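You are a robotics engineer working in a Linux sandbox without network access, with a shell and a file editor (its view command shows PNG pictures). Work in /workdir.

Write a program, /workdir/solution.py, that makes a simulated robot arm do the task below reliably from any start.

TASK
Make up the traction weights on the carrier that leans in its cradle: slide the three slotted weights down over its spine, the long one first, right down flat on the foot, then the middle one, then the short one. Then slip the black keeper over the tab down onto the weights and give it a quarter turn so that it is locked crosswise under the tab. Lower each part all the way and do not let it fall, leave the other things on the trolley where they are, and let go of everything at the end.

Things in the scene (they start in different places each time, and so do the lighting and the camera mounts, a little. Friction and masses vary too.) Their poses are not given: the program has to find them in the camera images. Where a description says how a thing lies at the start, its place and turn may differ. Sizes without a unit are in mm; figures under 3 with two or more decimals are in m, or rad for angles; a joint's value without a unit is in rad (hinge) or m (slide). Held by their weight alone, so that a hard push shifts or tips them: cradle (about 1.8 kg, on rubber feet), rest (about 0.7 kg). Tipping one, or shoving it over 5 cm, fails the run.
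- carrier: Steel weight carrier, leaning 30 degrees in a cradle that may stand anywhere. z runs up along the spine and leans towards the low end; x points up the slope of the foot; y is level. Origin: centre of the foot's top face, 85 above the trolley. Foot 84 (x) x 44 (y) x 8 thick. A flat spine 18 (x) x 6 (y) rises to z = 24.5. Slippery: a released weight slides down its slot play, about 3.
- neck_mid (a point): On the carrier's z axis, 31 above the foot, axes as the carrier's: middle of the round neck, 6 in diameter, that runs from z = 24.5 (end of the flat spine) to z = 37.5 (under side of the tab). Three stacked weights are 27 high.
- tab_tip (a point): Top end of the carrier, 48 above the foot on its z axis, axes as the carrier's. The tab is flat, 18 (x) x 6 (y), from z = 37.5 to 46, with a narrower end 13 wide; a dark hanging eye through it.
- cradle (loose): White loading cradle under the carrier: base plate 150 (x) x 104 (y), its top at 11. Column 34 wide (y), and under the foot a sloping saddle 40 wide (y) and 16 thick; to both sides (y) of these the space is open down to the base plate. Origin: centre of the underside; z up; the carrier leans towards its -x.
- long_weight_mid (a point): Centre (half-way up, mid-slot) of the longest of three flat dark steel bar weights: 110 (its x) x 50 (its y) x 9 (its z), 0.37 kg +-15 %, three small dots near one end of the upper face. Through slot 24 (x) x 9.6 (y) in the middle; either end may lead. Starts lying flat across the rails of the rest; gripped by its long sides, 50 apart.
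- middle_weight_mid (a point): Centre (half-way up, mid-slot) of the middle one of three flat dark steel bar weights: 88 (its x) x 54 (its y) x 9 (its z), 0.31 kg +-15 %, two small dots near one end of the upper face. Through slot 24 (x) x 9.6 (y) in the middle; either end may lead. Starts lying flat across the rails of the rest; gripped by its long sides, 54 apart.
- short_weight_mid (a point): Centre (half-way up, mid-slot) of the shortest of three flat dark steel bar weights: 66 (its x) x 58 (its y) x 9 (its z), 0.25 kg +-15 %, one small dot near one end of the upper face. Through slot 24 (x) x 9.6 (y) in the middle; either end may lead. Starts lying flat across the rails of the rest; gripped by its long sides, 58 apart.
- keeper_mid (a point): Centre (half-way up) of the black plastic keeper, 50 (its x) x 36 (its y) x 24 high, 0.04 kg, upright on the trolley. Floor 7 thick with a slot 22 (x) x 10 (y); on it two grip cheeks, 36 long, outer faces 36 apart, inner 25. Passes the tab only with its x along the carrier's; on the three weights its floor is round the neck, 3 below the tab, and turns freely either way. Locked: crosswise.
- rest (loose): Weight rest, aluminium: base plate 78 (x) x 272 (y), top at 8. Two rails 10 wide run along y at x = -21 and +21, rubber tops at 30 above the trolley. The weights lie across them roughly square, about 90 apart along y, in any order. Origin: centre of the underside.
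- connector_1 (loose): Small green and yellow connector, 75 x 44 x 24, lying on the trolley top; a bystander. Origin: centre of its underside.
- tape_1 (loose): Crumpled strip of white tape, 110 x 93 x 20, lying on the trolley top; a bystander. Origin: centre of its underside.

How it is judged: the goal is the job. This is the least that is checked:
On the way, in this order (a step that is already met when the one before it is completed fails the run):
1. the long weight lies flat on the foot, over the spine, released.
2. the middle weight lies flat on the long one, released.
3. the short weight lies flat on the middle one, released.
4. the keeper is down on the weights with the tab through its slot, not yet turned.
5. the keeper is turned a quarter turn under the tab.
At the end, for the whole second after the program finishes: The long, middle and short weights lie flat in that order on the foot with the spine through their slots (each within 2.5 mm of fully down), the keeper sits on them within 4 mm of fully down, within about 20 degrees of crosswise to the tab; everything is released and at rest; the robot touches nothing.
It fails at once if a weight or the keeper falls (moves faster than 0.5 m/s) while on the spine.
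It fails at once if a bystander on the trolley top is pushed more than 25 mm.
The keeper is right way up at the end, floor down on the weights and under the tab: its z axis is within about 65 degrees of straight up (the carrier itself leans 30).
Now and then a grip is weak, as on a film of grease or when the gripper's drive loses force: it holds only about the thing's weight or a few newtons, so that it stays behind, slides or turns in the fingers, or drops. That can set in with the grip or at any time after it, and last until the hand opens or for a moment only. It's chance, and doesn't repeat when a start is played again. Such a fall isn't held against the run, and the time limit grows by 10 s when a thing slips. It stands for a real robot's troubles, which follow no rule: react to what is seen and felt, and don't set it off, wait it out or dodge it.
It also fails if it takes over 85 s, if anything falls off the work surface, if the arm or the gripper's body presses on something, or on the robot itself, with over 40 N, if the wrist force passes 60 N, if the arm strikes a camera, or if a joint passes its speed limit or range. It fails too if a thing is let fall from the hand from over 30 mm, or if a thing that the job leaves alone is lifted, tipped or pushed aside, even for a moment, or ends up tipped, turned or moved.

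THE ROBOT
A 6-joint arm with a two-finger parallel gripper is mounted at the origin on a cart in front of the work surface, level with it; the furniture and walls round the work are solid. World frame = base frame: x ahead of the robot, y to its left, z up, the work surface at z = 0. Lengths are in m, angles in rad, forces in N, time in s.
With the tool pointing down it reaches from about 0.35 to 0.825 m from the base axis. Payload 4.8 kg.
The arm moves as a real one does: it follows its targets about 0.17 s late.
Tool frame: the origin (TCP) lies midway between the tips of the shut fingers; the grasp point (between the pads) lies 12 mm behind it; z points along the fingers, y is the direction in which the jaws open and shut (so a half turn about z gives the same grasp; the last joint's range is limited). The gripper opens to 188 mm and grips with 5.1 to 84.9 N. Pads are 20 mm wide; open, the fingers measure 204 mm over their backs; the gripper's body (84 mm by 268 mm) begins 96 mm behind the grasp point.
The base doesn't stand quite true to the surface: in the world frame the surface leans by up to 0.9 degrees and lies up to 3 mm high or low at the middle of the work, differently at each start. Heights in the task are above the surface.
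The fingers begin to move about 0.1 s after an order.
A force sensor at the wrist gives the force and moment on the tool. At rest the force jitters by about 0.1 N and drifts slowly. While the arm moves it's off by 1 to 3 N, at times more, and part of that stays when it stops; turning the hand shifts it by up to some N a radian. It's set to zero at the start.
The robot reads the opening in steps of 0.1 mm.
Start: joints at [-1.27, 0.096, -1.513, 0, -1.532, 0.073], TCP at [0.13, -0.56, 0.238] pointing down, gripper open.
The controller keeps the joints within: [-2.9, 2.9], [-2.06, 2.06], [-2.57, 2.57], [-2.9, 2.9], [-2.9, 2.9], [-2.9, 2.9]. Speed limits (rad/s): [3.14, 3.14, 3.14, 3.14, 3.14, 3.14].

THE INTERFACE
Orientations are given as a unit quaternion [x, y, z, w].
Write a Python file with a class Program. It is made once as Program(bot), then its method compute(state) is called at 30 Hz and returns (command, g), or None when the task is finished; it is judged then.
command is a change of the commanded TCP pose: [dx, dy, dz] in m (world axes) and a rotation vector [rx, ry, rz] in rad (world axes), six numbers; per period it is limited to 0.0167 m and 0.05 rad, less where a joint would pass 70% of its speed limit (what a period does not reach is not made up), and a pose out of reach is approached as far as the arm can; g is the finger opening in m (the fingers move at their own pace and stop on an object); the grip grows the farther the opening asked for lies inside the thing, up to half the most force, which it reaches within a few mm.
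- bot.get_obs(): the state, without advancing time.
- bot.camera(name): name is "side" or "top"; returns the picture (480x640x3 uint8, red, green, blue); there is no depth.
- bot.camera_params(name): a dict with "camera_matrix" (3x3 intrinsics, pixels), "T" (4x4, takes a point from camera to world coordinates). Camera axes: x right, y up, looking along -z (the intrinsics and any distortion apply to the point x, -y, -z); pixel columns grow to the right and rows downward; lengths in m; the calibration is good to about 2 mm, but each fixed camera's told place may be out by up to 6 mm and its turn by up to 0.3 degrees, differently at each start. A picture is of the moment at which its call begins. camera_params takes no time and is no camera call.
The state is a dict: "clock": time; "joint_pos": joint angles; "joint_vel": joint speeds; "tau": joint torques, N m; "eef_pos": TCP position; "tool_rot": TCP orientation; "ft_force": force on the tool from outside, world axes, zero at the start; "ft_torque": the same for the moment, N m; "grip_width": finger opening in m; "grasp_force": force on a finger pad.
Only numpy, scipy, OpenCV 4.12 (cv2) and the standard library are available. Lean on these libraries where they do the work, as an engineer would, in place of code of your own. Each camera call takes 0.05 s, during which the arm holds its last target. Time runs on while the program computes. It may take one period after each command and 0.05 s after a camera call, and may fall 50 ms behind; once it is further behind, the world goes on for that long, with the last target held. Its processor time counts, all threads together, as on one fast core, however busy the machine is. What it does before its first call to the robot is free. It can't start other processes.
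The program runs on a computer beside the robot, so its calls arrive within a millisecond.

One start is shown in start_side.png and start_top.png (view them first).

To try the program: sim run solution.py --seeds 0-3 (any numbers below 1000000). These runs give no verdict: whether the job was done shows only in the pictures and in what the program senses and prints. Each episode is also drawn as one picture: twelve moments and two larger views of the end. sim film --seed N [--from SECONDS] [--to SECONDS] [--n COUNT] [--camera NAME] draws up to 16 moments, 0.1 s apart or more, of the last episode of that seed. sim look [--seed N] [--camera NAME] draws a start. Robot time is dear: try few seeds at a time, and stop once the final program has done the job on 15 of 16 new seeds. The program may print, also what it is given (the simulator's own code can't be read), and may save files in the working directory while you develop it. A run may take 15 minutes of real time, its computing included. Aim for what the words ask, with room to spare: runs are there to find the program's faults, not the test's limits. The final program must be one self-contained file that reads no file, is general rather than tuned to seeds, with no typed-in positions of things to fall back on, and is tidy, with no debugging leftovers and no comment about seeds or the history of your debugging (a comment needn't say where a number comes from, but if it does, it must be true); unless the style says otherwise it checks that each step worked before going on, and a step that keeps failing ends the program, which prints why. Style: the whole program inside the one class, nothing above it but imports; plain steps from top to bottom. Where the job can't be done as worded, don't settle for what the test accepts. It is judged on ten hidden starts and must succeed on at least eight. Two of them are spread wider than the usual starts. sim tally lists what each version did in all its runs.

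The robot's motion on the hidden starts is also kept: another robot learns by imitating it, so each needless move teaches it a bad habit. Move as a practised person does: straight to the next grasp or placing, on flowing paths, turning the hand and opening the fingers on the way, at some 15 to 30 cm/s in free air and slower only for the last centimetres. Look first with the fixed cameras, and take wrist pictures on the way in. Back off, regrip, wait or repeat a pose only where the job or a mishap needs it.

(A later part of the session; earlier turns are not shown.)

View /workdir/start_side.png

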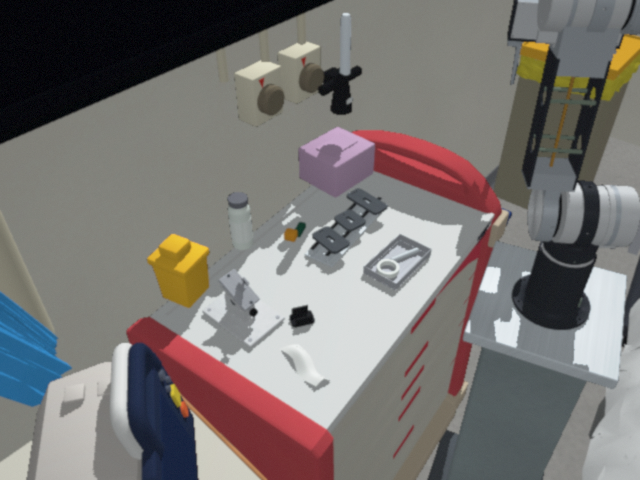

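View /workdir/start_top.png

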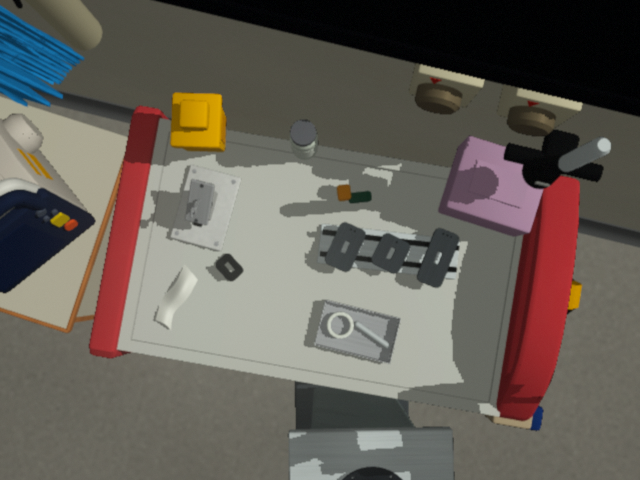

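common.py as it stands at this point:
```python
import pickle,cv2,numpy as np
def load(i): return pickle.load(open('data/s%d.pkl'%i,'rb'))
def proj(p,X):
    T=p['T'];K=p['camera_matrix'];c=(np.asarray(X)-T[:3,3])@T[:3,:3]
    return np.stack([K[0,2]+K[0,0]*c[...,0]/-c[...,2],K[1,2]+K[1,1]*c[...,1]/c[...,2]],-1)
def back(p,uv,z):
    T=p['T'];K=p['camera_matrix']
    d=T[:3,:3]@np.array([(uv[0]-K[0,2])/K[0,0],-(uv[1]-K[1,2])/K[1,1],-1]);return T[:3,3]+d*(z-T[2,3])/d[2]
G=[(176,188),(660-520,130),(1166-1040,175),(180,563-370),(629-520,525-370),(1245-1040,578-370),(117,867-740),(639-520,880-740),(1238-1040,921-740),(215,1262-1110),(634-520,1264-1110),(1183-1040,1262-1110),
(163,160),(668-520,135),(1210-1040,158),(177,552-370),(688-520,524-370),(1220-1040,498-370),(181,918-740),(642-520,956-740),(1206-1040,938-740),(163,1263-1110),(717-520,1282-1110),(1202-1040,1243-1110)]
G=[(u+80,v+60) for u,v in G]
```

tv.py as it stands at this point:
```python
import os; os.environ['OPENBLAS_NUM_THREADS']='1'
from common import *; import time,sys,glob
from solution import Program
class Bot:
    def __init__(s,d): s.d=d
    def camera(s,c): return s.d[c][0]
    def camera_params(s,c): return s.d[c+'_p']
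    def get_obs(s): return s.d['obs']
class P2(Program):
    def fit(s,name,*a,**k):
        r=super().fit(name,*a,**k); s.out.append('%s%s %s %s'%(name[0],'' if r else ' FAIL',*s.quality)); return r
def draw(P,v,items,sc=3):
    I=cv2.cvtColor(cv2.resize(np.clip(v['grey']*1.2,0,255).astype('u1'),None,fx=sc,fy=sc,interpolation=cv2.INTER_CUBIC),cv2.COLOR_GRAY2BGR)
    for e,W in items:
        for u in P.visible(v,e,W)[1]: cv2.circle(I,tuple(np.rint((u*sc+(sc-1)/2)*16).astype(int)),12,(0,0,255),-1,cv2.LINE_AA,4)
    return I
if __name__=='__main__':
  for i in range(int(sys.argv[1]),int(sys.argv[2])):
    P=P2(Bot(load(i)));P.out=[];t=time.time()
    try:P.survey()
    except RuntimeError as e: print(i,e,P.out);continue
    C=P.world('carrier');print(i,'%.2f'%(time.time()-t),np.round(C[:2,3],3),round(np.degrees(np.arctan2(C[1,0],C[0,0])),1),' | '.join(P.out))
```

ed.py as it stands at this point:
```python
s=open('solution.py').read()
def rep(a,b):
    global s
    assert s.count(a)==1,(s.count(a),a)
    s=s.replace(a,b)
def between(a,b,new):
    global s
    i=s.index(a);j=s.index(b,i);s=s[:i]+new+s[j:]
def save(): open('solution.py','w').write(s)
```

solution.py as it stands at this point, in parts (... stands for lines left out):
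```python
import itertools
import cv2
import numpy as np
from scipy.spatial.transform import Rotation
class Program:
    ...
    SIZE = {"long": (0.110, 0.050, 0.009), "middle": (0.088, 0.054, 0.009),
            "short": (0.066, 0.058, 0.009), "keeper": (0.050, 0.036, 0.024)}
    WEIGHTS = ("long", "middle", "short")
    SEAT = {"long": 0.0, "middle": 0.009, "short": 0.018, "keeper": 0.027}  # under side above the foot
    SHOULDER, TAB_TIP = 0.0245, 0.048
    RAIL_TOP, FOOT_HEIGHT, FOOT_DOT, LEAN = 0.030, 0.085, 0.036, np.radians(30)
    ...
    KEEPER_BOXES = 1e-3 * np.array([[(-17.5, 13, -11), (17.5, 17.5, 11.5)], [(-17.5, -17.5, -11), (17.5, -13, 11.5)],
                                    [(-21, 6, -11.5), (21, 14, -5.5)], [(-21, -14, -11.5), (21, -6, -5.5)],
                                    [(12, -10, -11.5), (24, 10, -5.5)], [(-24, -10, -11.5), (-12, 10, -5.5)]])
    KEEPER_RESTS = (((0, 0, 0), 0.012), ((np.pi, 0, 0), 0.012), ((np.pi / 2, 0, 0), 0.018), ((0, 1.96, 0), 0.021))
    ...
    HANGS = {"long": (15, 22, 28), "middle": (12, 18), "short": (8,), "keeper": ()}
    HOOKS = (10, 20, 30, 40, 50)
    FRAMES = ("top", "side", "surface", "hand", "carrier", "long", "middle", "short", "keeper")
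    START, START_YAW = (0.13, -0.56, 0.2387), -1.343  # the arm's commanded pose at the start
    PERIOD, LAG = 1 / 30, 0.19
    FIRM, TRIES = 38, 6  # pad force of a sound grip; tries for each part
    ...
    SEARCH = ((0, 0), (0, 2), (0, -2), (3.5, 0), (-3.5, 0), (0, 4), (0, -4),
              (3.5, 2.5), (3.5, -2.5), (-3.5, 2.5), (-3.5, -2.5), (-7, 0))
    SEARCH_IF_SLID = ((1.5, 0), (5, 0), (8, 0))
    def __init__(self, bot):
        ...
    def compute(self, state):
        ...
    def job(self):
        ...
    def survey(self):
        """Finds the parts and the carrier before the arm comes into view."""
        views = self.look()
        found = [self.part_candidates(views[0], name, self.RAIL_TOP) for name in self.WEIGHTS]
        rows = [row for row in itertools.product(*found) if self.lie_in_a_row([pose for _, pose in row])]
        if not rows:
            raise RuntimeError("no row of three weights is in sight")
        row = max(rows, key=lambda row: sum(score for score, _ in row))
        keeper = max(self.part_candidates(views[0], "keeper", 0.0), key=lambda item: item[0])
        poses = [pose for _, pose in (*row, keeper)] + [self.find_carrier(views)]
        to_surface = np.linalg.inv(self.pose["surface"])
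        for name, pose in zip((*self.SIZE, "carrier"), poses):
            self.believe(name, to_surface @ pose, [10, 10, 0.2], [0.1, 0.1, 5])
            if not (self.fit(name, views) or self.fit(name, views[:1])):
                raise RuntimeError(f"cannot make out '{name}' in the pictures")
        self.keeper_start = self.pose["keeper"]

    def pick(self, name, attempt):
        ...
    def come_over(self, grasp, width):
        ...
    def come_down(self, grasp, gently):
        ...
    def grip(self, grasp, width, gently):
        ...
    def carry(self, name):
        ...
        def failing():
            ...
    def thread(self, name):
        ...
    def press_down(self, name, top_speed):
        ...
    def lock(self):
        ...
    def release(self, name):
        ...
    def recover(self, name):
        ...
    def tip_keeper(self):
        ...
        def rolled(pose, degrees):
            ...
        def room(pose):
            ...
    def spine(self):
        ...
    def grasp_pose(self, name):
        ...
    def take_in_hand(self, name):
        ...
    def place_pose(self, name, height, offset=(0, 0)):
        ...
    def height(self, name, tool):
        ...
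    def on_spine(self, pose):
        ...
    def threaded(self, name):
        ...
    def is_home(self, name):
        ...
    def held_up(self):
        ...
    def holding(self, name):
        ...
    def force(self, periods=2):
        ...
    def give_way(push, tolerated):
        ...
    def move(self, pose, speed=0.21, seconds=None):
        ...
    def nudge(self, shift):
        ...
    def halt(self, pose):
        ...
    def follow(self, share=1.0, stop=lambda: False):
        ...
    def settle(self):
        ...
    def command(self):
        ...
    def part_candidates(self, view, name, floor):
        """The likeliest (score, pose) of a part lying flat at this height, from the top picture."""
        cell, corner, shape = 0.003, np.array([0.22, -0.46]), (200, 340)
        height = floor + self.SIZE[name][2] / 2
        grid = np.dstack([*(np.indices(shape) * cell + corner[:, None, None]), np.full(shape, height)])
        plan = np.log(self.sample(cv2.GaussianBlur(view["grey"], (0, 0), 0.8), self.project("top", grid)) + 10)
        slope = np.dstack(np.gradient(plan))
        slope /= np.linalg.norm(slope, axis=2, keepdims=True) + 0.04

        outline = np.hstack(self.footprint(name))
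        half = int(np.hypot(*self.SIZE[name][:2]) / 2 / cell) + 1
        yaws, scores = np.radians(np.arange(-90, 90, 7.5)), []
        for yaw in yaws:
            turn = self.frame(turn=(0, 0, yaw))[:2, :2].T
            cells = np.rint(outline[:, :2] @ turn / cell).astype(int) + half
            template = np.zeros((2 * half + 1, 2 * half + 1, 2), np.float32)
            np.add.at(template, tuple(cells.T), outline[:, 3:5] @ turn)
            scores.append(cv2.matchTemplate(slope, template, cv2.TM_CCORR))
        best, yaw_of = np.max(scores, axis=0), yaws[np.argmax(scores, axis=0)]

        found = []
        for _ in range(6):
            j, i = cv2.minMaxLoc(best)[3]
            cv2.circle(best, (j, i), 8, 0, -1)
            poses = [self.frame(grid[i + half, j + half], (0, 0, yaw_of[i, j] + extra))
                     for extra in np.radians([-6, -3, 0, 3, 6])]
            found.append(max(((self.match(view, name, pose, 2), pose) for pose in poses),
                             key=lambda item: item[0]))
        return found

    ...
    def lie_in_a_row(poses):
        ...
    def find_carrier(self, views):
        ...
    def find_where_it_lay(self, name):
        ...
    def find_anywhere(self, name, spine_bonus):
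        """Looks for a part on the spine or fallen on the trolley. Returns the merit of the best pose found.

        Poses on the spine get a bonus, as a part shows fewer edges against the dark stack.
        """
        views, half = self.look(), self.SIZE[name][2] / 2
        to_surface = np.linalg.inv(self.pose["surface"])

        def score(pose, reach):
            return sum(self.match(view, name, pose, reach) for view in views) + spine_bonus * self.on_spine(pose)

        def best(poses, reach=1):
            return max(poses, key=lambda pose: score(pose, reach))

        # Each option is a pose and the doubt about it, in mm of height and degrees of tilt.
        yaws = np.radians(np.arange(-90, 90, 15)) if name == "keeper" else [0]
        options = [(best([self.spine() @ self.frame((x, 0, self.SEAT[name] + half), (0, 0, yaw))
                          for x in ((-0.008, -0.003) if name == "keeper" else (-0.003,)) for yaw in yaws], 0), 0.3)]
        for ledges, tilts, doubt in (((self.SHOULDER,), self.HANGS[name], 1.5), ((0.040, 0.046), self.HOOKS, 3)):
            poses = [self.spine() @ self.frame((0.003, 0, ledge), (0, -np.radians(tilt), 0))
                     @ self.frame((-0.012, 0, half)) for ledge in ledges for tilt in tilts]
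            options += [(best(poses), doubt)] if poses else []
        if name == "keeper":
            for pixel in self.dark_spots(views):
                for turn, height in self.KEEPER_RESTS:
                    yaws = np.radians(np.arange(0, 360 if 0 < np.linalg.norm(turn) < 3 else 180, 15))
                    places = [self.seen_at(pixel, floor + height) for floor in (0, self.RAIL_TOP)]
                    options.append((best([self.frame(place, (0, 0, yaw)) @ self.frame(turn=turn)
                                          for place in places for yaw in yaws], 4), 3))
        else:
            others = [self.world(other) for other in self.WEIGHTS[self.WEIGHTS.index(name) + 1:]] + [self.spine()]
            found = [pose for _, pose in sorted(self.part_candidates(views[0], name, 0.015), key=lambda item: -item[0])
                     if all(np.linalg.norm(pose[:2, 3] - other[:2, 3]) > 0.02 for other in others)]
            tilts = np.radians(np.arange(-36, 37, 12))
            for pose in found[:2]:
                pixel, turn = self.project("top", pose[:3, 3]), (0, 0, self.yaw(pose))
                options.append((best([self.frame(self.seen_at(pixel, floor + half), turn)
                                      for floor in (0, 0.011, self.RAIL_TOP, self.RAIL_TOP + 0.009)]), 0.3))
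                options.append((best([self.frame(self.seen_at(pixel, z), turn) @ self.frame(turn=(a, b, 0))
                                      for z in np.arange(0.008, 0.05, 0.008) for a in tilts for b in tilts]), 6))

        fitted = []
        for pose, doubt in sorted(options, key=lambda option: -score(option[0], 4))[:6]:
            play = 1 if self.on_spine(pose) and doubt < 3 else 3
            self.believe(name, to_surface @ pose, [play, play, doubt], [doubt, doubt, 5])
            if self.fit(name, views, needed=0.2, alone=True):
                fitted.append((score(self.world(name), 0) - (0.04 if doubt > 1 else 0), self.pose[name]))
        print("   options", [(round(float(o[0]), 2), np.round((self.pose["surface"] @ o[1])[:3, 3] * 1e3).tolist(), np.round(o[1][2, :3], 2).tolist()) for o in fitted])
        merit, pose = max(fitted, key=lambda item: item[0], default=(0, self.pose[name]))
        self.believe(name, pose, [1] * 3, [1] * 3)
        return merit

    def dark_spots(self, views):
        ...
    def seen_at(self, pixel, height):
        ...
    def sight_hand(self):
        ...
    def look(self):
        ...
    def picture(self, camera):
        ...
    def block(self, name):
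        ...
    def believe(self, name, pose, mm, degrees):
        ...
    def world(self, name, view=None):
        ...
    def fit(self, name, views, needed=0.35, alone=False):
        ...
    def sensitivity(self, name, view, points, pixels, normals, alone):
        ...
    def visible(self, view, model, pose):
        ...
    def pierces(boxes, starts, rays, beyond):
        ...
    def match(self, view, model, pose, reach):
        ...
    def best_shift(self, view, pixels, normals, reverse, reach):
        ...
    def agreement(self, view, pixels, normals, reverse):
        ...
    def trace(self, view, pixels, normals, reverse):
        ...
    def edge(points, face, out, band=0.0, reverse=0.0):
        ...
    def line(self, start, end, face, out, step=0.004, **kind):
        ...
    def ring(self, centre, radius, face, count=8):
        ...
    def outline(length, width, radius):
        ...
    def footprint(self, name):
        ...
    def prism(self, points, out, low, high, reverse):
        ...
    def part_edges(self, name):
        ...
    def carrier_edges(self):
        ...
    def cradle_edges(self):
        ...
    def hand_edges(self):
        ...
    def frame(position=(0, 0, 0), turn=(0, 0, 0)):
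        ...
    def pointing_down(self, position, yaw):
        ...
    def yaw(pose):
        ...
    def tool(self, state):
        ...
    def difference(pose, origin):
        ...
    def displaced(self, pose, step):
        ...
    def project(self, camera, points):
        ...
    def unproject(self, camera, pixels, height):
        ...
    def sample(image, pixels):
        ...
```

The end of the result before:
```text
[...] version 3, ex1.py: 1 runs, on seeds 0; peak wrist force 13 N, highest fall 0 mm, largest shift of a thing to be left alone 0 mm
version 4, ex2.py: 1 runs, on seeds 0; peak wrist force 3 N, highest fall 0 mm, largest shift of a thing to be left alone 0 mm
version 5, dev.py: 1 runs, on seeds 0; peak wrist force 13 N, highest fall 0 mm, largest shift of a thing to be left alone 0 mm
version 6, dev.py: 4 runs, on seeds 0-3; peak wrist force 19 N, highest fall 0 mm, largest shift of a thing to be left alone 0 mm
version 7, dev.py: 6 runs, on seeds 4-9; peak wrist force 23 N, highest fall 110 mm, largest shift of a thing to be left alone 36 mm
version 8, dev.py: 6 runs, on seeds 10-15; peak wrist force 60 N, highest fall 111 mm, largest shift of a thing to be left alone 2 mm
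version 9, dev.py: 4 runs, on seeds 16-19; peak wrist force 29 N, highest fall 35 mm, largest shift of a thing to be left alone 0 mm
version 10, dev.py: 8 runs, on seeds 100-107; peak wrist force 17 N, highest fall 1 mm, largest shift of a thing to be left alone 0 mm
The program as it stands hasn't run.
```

```bash
cd /workdir && sed -n 633,662p solution.py; awk 'length>120{print FILENAME": "FNR}' solution.py; python3 -m pyflakes solution.py 2>&1 | head; python3 - <<'F'
from common import *
import numpy as np
P=np.array([load(i)['obs']['eef_pos'] for i in range(84)]);J=np.array([load(i)['obs']['joint_pos'] for i in range(84)])
print(P.mean(0),P.std(0),np.ptp(P,axis=0));print(J.mean(0),np.ptp(J,axis=0))
F
python3 tv.py 0 84 | awk '{print $1,$3,$4,$5,$6}' | head -90 | column -c 200
```

```text
    def believe(self, name, pose, mm, degrees):
        """Starts a frame afresh at this pose, with these standard deviations along and about its axes."""
        block = self.block(name)
        self.pose[name] = pose
        self.cov[block, :] = self.cov[:, block] = 0
        self.cov[block, block] = np.diag(np.r_[np.multiply(mm, 1e-3), np.radians(degrees)] ** 2)

    def world(self, name, view=None):
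        return (view["tool"] if name == "hand" else self.pose["surface"]) @ self.pose[name]

    def fit(self, name, views, needed=0.35, alone=False):
        """Iterated Kalman update of a thing and, unless alone, of the surface and the cameras with it.

        It is undone, and False returned, if less than the needed share of the model's edges is found.
        """
        start, prior = dict(self.pose), np.linalg.inv(self.cov)
        change = np.zeros(len(prior))
        for iteration in range(6):
            rows, misses, weights = [], [], []
            for view in views:
                pose = self.world(name, view)
                points, pixels, normals, reverse = self.visible(view, name, pose)
                if len(points) < 12:
                    self.pose = start
                    return False
                row = self.sensitivity(name, view, points, pixels, normals, alone)
                shift = np.zeros(2)
                if iteration == 0:
                    spread = np.sqrt(((row @ self.cov) * row).sum(1).max())
                    shift = self.best_shift(view, pixels, normals, reverse, int(min(3 * spread + 1, 10)))[1]
solution.py: 585
[ 0.13110003 -0.55894031  0.23272289] [0.00144461 0.00112947 0.00189497] [0.00492831 0.00379022 0.00675571]
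[-1.27037642  0.10119012 -1.51823681  0.00464945 -1.52861237  0.07330387] [0.00732557 0.00513863 0.00719785 0.0003378  0.00470939 0.00068637]
bash: column: command not found
```

```bash
cd /workdir && python3 tv.py 0 84 > tv.out; head -5 tv.out; grep -c FAIL tv.out; python3 - <<'F'
import re,numpy as np
T=open('/workdir/tv.out').read()
for k in 'lmskc':
    q=np.array([[float(x) for x in m] for m in re.findall(k+r' \[([\d.]+), ([\d.]+)\] ([\d.]+)',T)])
    print(k,len(q),np.sort(q[:,0])[:5],np.sort(q[:,1])[:5],np.sort(q[:,2])[-3:])
F
cat t7.py
```

```text
0 0.95 [0.511 0.222] -24.9 l [0.89, 0.61] 4.7 | m [0.87, 0.61] 0.9 | s [0.71, 0.59] 1.5 | k [0.73, 0.66] 1.7 | c [0.63, 0.68] 0.4
1 0.99 [0.595 0.264] 12.3 l [0.77, 0.61] 2.5 | m [0.83, 0.53] 2.2 | s [0.76, 0.58] 0.4 | k [0.87, 0.74] 1.3 | c [0.69, 0.74] 0.4
2 0.96 [0.532 0.303] -1.8 l [0.82, 0.64] 3.6 | m [0.81, 0.62] 1.5 | s [0.8, 0.58] 4.7 | k [0.82, 0.67] 0.8 | c [0.64, 0.63] 0.5
3 0.97 [0.486 0.204] -2.0 l [0.88, 0.63] 0.6 | m [0.77, 0.64] 2.3 | s [0.9, 0.6] 0.5 | k [0.86, 0.56] 4.8 | c [0.6, 0.66] 0.4
4 0.98 [0.588 0.319] -2.4 l [0.88, 0.57] 1.4 | m [0.89, 0.56] 1.3 | s [0.87, 0.58] 3.9 | k [0.76, 0.76] 2.9 | c [0.66, 0.62] 0.7
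0
l 84 [0.58 0.59 0.64 0.64 0.66] [0.52 0.52 0.52 0.53 0.54] [5.8 6.1 6.2]
m 84 [0.63 0.65 0.66 0.67 0.67] [0.51 0.52 0.52 0.53 0.53] [3.4 3.5 3.5]
s 84 [0.51 0.62 0.62 0.63 0.63] [0.49 0.52 0.55 0.56 0.56] [4.2 4.4 4.7]
k 84 [0.59 0.62 0.69 0.7  0.71] [0.5  0.51 0.53 0.53 0.54] [ 7.5 10.1 15.5]
c 84 [0.49 0.55 0.57 0.58 0.59] [0.45 0.45 0.46 0.49 0.52] [4.4 4.9 6.4]
from tv import *
exec(open('t5.py').read().split('o=[]')[0])
o=[]
for i in list(range(24,84))+[100]:
    if i<100: P=P2(Bot(load(i)))
    else:
        V=pickle.load(open('data/r100.pkl','rb'))[1];P=P2(Bot(load(0)));P.pose.update(top=V[0][6]['top'],side=V[0][6]['side']);v=[mk(*x[2:6]) for x in V[:2]];P.look=lambda:v
    P.out=[]
    try:P.survey()
    except RuntimeError as e: print(i,e,P.out);continue
    q=min(float(x) for s in P.out for x in s.split('[')[1].split(']')[0].split(','))
    if q<.47 or len(P.out)>5: print(i,P.out)
    I=draw(P,P.look()[0],[(n,P.world(n)) for n in (*P.SIZE,'carrier')],2)[260:720,280:960];I=cv2.resize(I,(272,184),interpolation=cv2.INTER_AREA);cv2.putText(I,str(i),(5,20),0,.6,(255,0,0),2);o.append(I)
    if i==100: cv2.imwrite('z2.png',draw(P,P.look()[0],[(n,P.world(n)) for n in (*P.SIZE,'carrier')],4)[600:1400,600:1900])
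while len(o)%7:o.append(o[0]*0)
cv2.imwrite('z1.png',cv2.vconcat([cv2.hconcat(o[i:i+7]) for i in range(0,len(o),7)]))
```

```bash
cd /workdir && cat > t8.py <<'F'
from tv import *
exec(open('t5.py').read().split('o=[]')[0])
V=pickle.load(open('data/r100.pkl','rb'))[1]
class P3(P2):
    def fit(s,name,views,*a,**k):
        W0=s.world(name); r=super().fit(name,views,*a,**k); W=s.world(name)
        print(name,len(views),r,s.quality,np.round(W0[:3,3]*1e3,1),round(np.degrees(s.yaw(W0)),1),'->',np.round(W[:3,3]*1e3,1),round(np.degrees(s.yaw(W)),1))
        if name=='short':
            for v in s.look():
                u=s.project(v['camera'],W0[:3,3]).astype(int);s.im.append(draw(s,v,[(name,W0)],6)[(u[1]-35)*6:(u[1]+35)*6,(u[0]-35)*6:(u[0]+35)*6])
                s.im.append(draw(s,v,[(name,W)],6)[(u[1]-35)*6:(u[1]+35)*6,(u[0]-35)*6:(u[0]+35)*6])
        return r
P=P3(Bot(load(0)));P.pose.update(top=V[0][6]['top'],side=V[0][6]['side']);v=[mk(*x[2:6]) for x in V[:2]];P.look=lambda:v;P.out=[];P.im=[]
P.survey()
cv2.imwrite('z1.png',cv2.vconcat([cv2.hconcat(P.im[i:i+4]) for i in range(0,len(P.im),4)]))
F
python3 t8.py
```

View /workdir/z1.png

```text
long 2 True ([0.64, 0.64], 2.9) [ 472.  -172.    34.5] -30.0 -> [ 476.3 -171.4   33.6] -29.4
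middle 2 True ([0.7, 0.55], 4.2) [507.9  -1.1  34.2] -27.0 -> [511.1   2.5  34. ] -27.0
short 2 False ([0.34, 0.35], 1.4) [490.1 -84.8  34.5] -13.5 -> [490.1 -84.8  34.5] -13.5
short 1 True ([0.67], 7.2) [490.1 -84.8  34.5] -13.5 -> [491.8 -81.7  34.6] -26.7
keeper 2 True ([0.81, 0.59], 1.1) [544.  146.1  10.9] -28.5 -> [545.4 148.5  10.2] -29.7
carrier 2 True ([0.63, 0.64], 0.9) [543.7 305.5  82.1] -24.0 -> [546.4 305.9  80.9] -23.9
```

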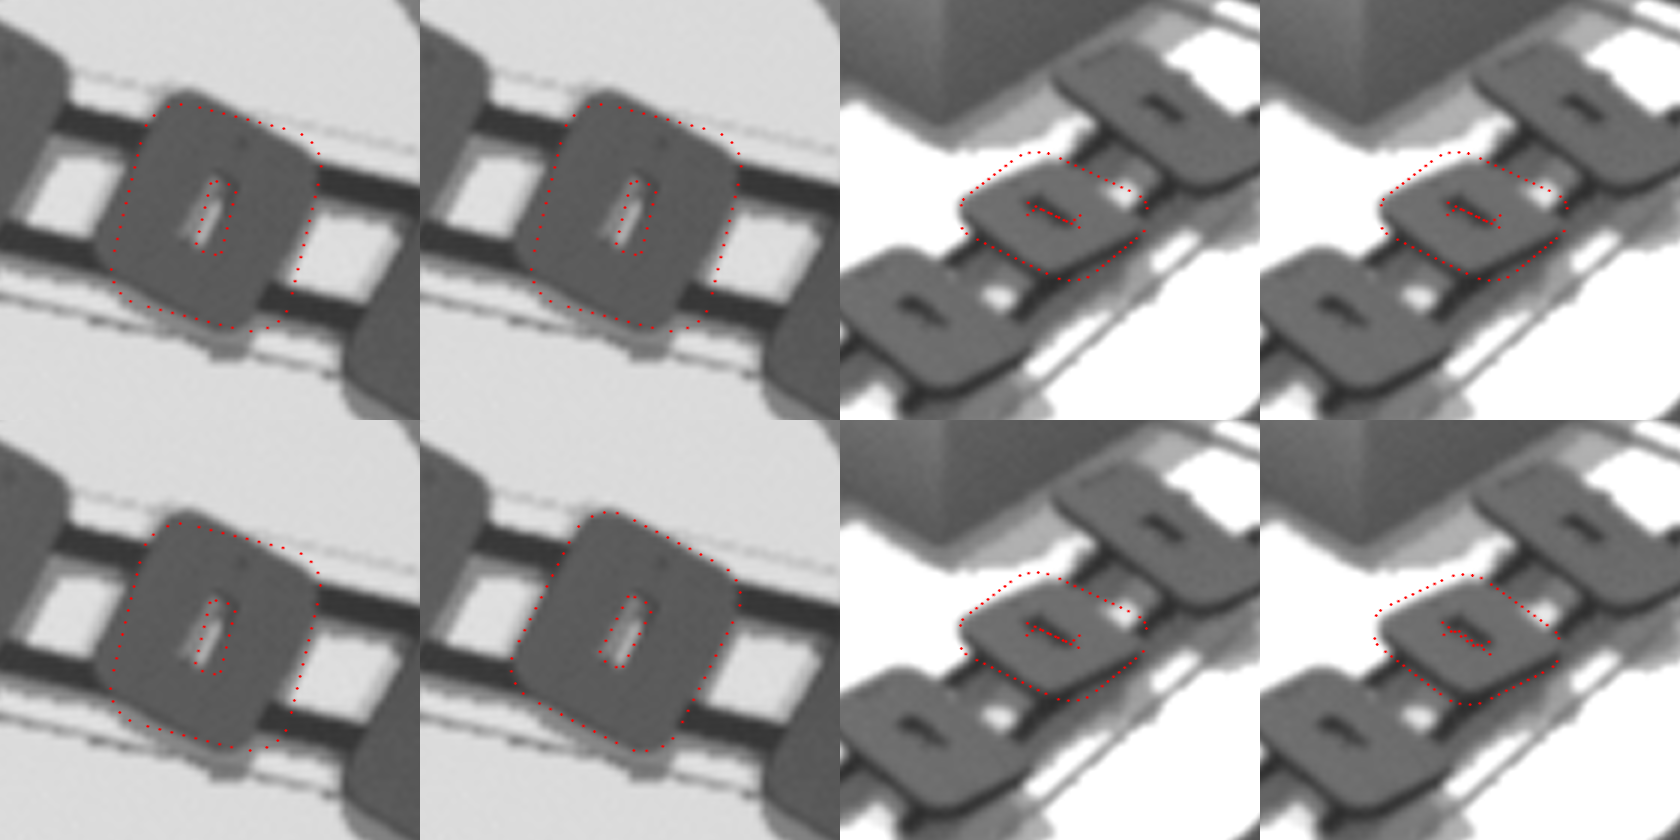

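```bash
cd /workdir && cp solution.py keep/solution_v10.py && python3 - <<'F'
from ed import *
import ed
rep('''for extra in np.radians([-6, -3, 0, 3, 6])]
            found.append(max(((self.match(view, name, pose, 2), pose) for pose in poses),
                             key=lambda item: item[0]))''','''for extra in np.radians(np.arange(-16, 17, 4))]
            found.append(max(((self.match(view, name, pose, 2), pose) for pose in poses), key=lambda item: item[0]))''')
rep('self.fit(name, views) or self.fit(name, views[:1])','self.fit(name, views, needed=0.4) or self.fit(name, views[:1], needed=0.35)')
rep('def fit(self, name, views, needed=0.35, alone=False)','def fit(self, name, views, needed, alone=False)')
between('        print("   options"','        merit, pose = max(fitted','')
save()
F
python3 t8.py; python3 tv.py 0 84 > tv2.out; grep -c FAIL tv2.out; python3 - <<'F'
import re,numpy as np
T=open('/workdir/tv2.out').read()
print(np.mean([float(l.split()[1]) for l in T.splitlines()]))
for k in 'lmskc':
    q=np.array([[float(x) for x in m] for m in re.findall(k+r' \[([\d.]+), ([\d.]+)\] ([\d.]+)',T)])
    print(k,len(q),np.sort(q[:,0])[:5],np.sort(q[:,1])[:5],np.sort(q[:,2])[-3:])
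F
```

```text
long 2 True ([0.64, 0.64], 2.9) [ 472.  -172.    34.5] -30.0 -> [ 476.3 -171.4   33.6] -29.4
middle 2 True ([0.7, 0.57], 4.3) [507.9  -1.1  34.2] -26.0 -> [511.1   2.5  34. ] -27.1
short 2 False ([0.44, 0.35], 1.6) [490.1 -84.8  34.5] -23.5 -> [490.1 -84.8  34.5] -23.5
short 1 True ([0.71], 0.9) [490.1 -84.8  34.5] -23.5 -> [491.7 -81.7  34.6] -27.8
keeper 2 True ([0.81, 0.59], 1.0) [544.  146.1  10.9] -30.5 -> [545.6 148.5  10.2] -30.0
carrier 2 True ([0.63, 0.64], 0.9) [543.7 305.5  82. ] -24.0 -> [546.5 305.8  80.8] -23.9
0
1.0023809523809524
l 84 [0.58 0.59 0.64 0.64 0.66] [0.52 0.52 0.53 0.53 0.54] [5.8 6.2 6.2]
m 84 [0.63 0.64 0.66 0.67 0.67] [0.51 0.52 0.52 0.52 0.53] [3.5 3.5 3.6]
s 84 [0.52 0.62 0.62 0.62 0.63] [0.49 0.53 0.55 0.55 0.56] [3.  3.4 4.1]
k 84 [0.57 0.68 0.69 0.71 0.71] [0.5  0.51 0.52 0.52 0.53] [ 7.3 10.5 15.7]
c 84 [0.49 0.55 0.57 0.59 0.59] [0.45 0.45 0.47 0.49 0.52] [4.2 4.9 6.1]
```

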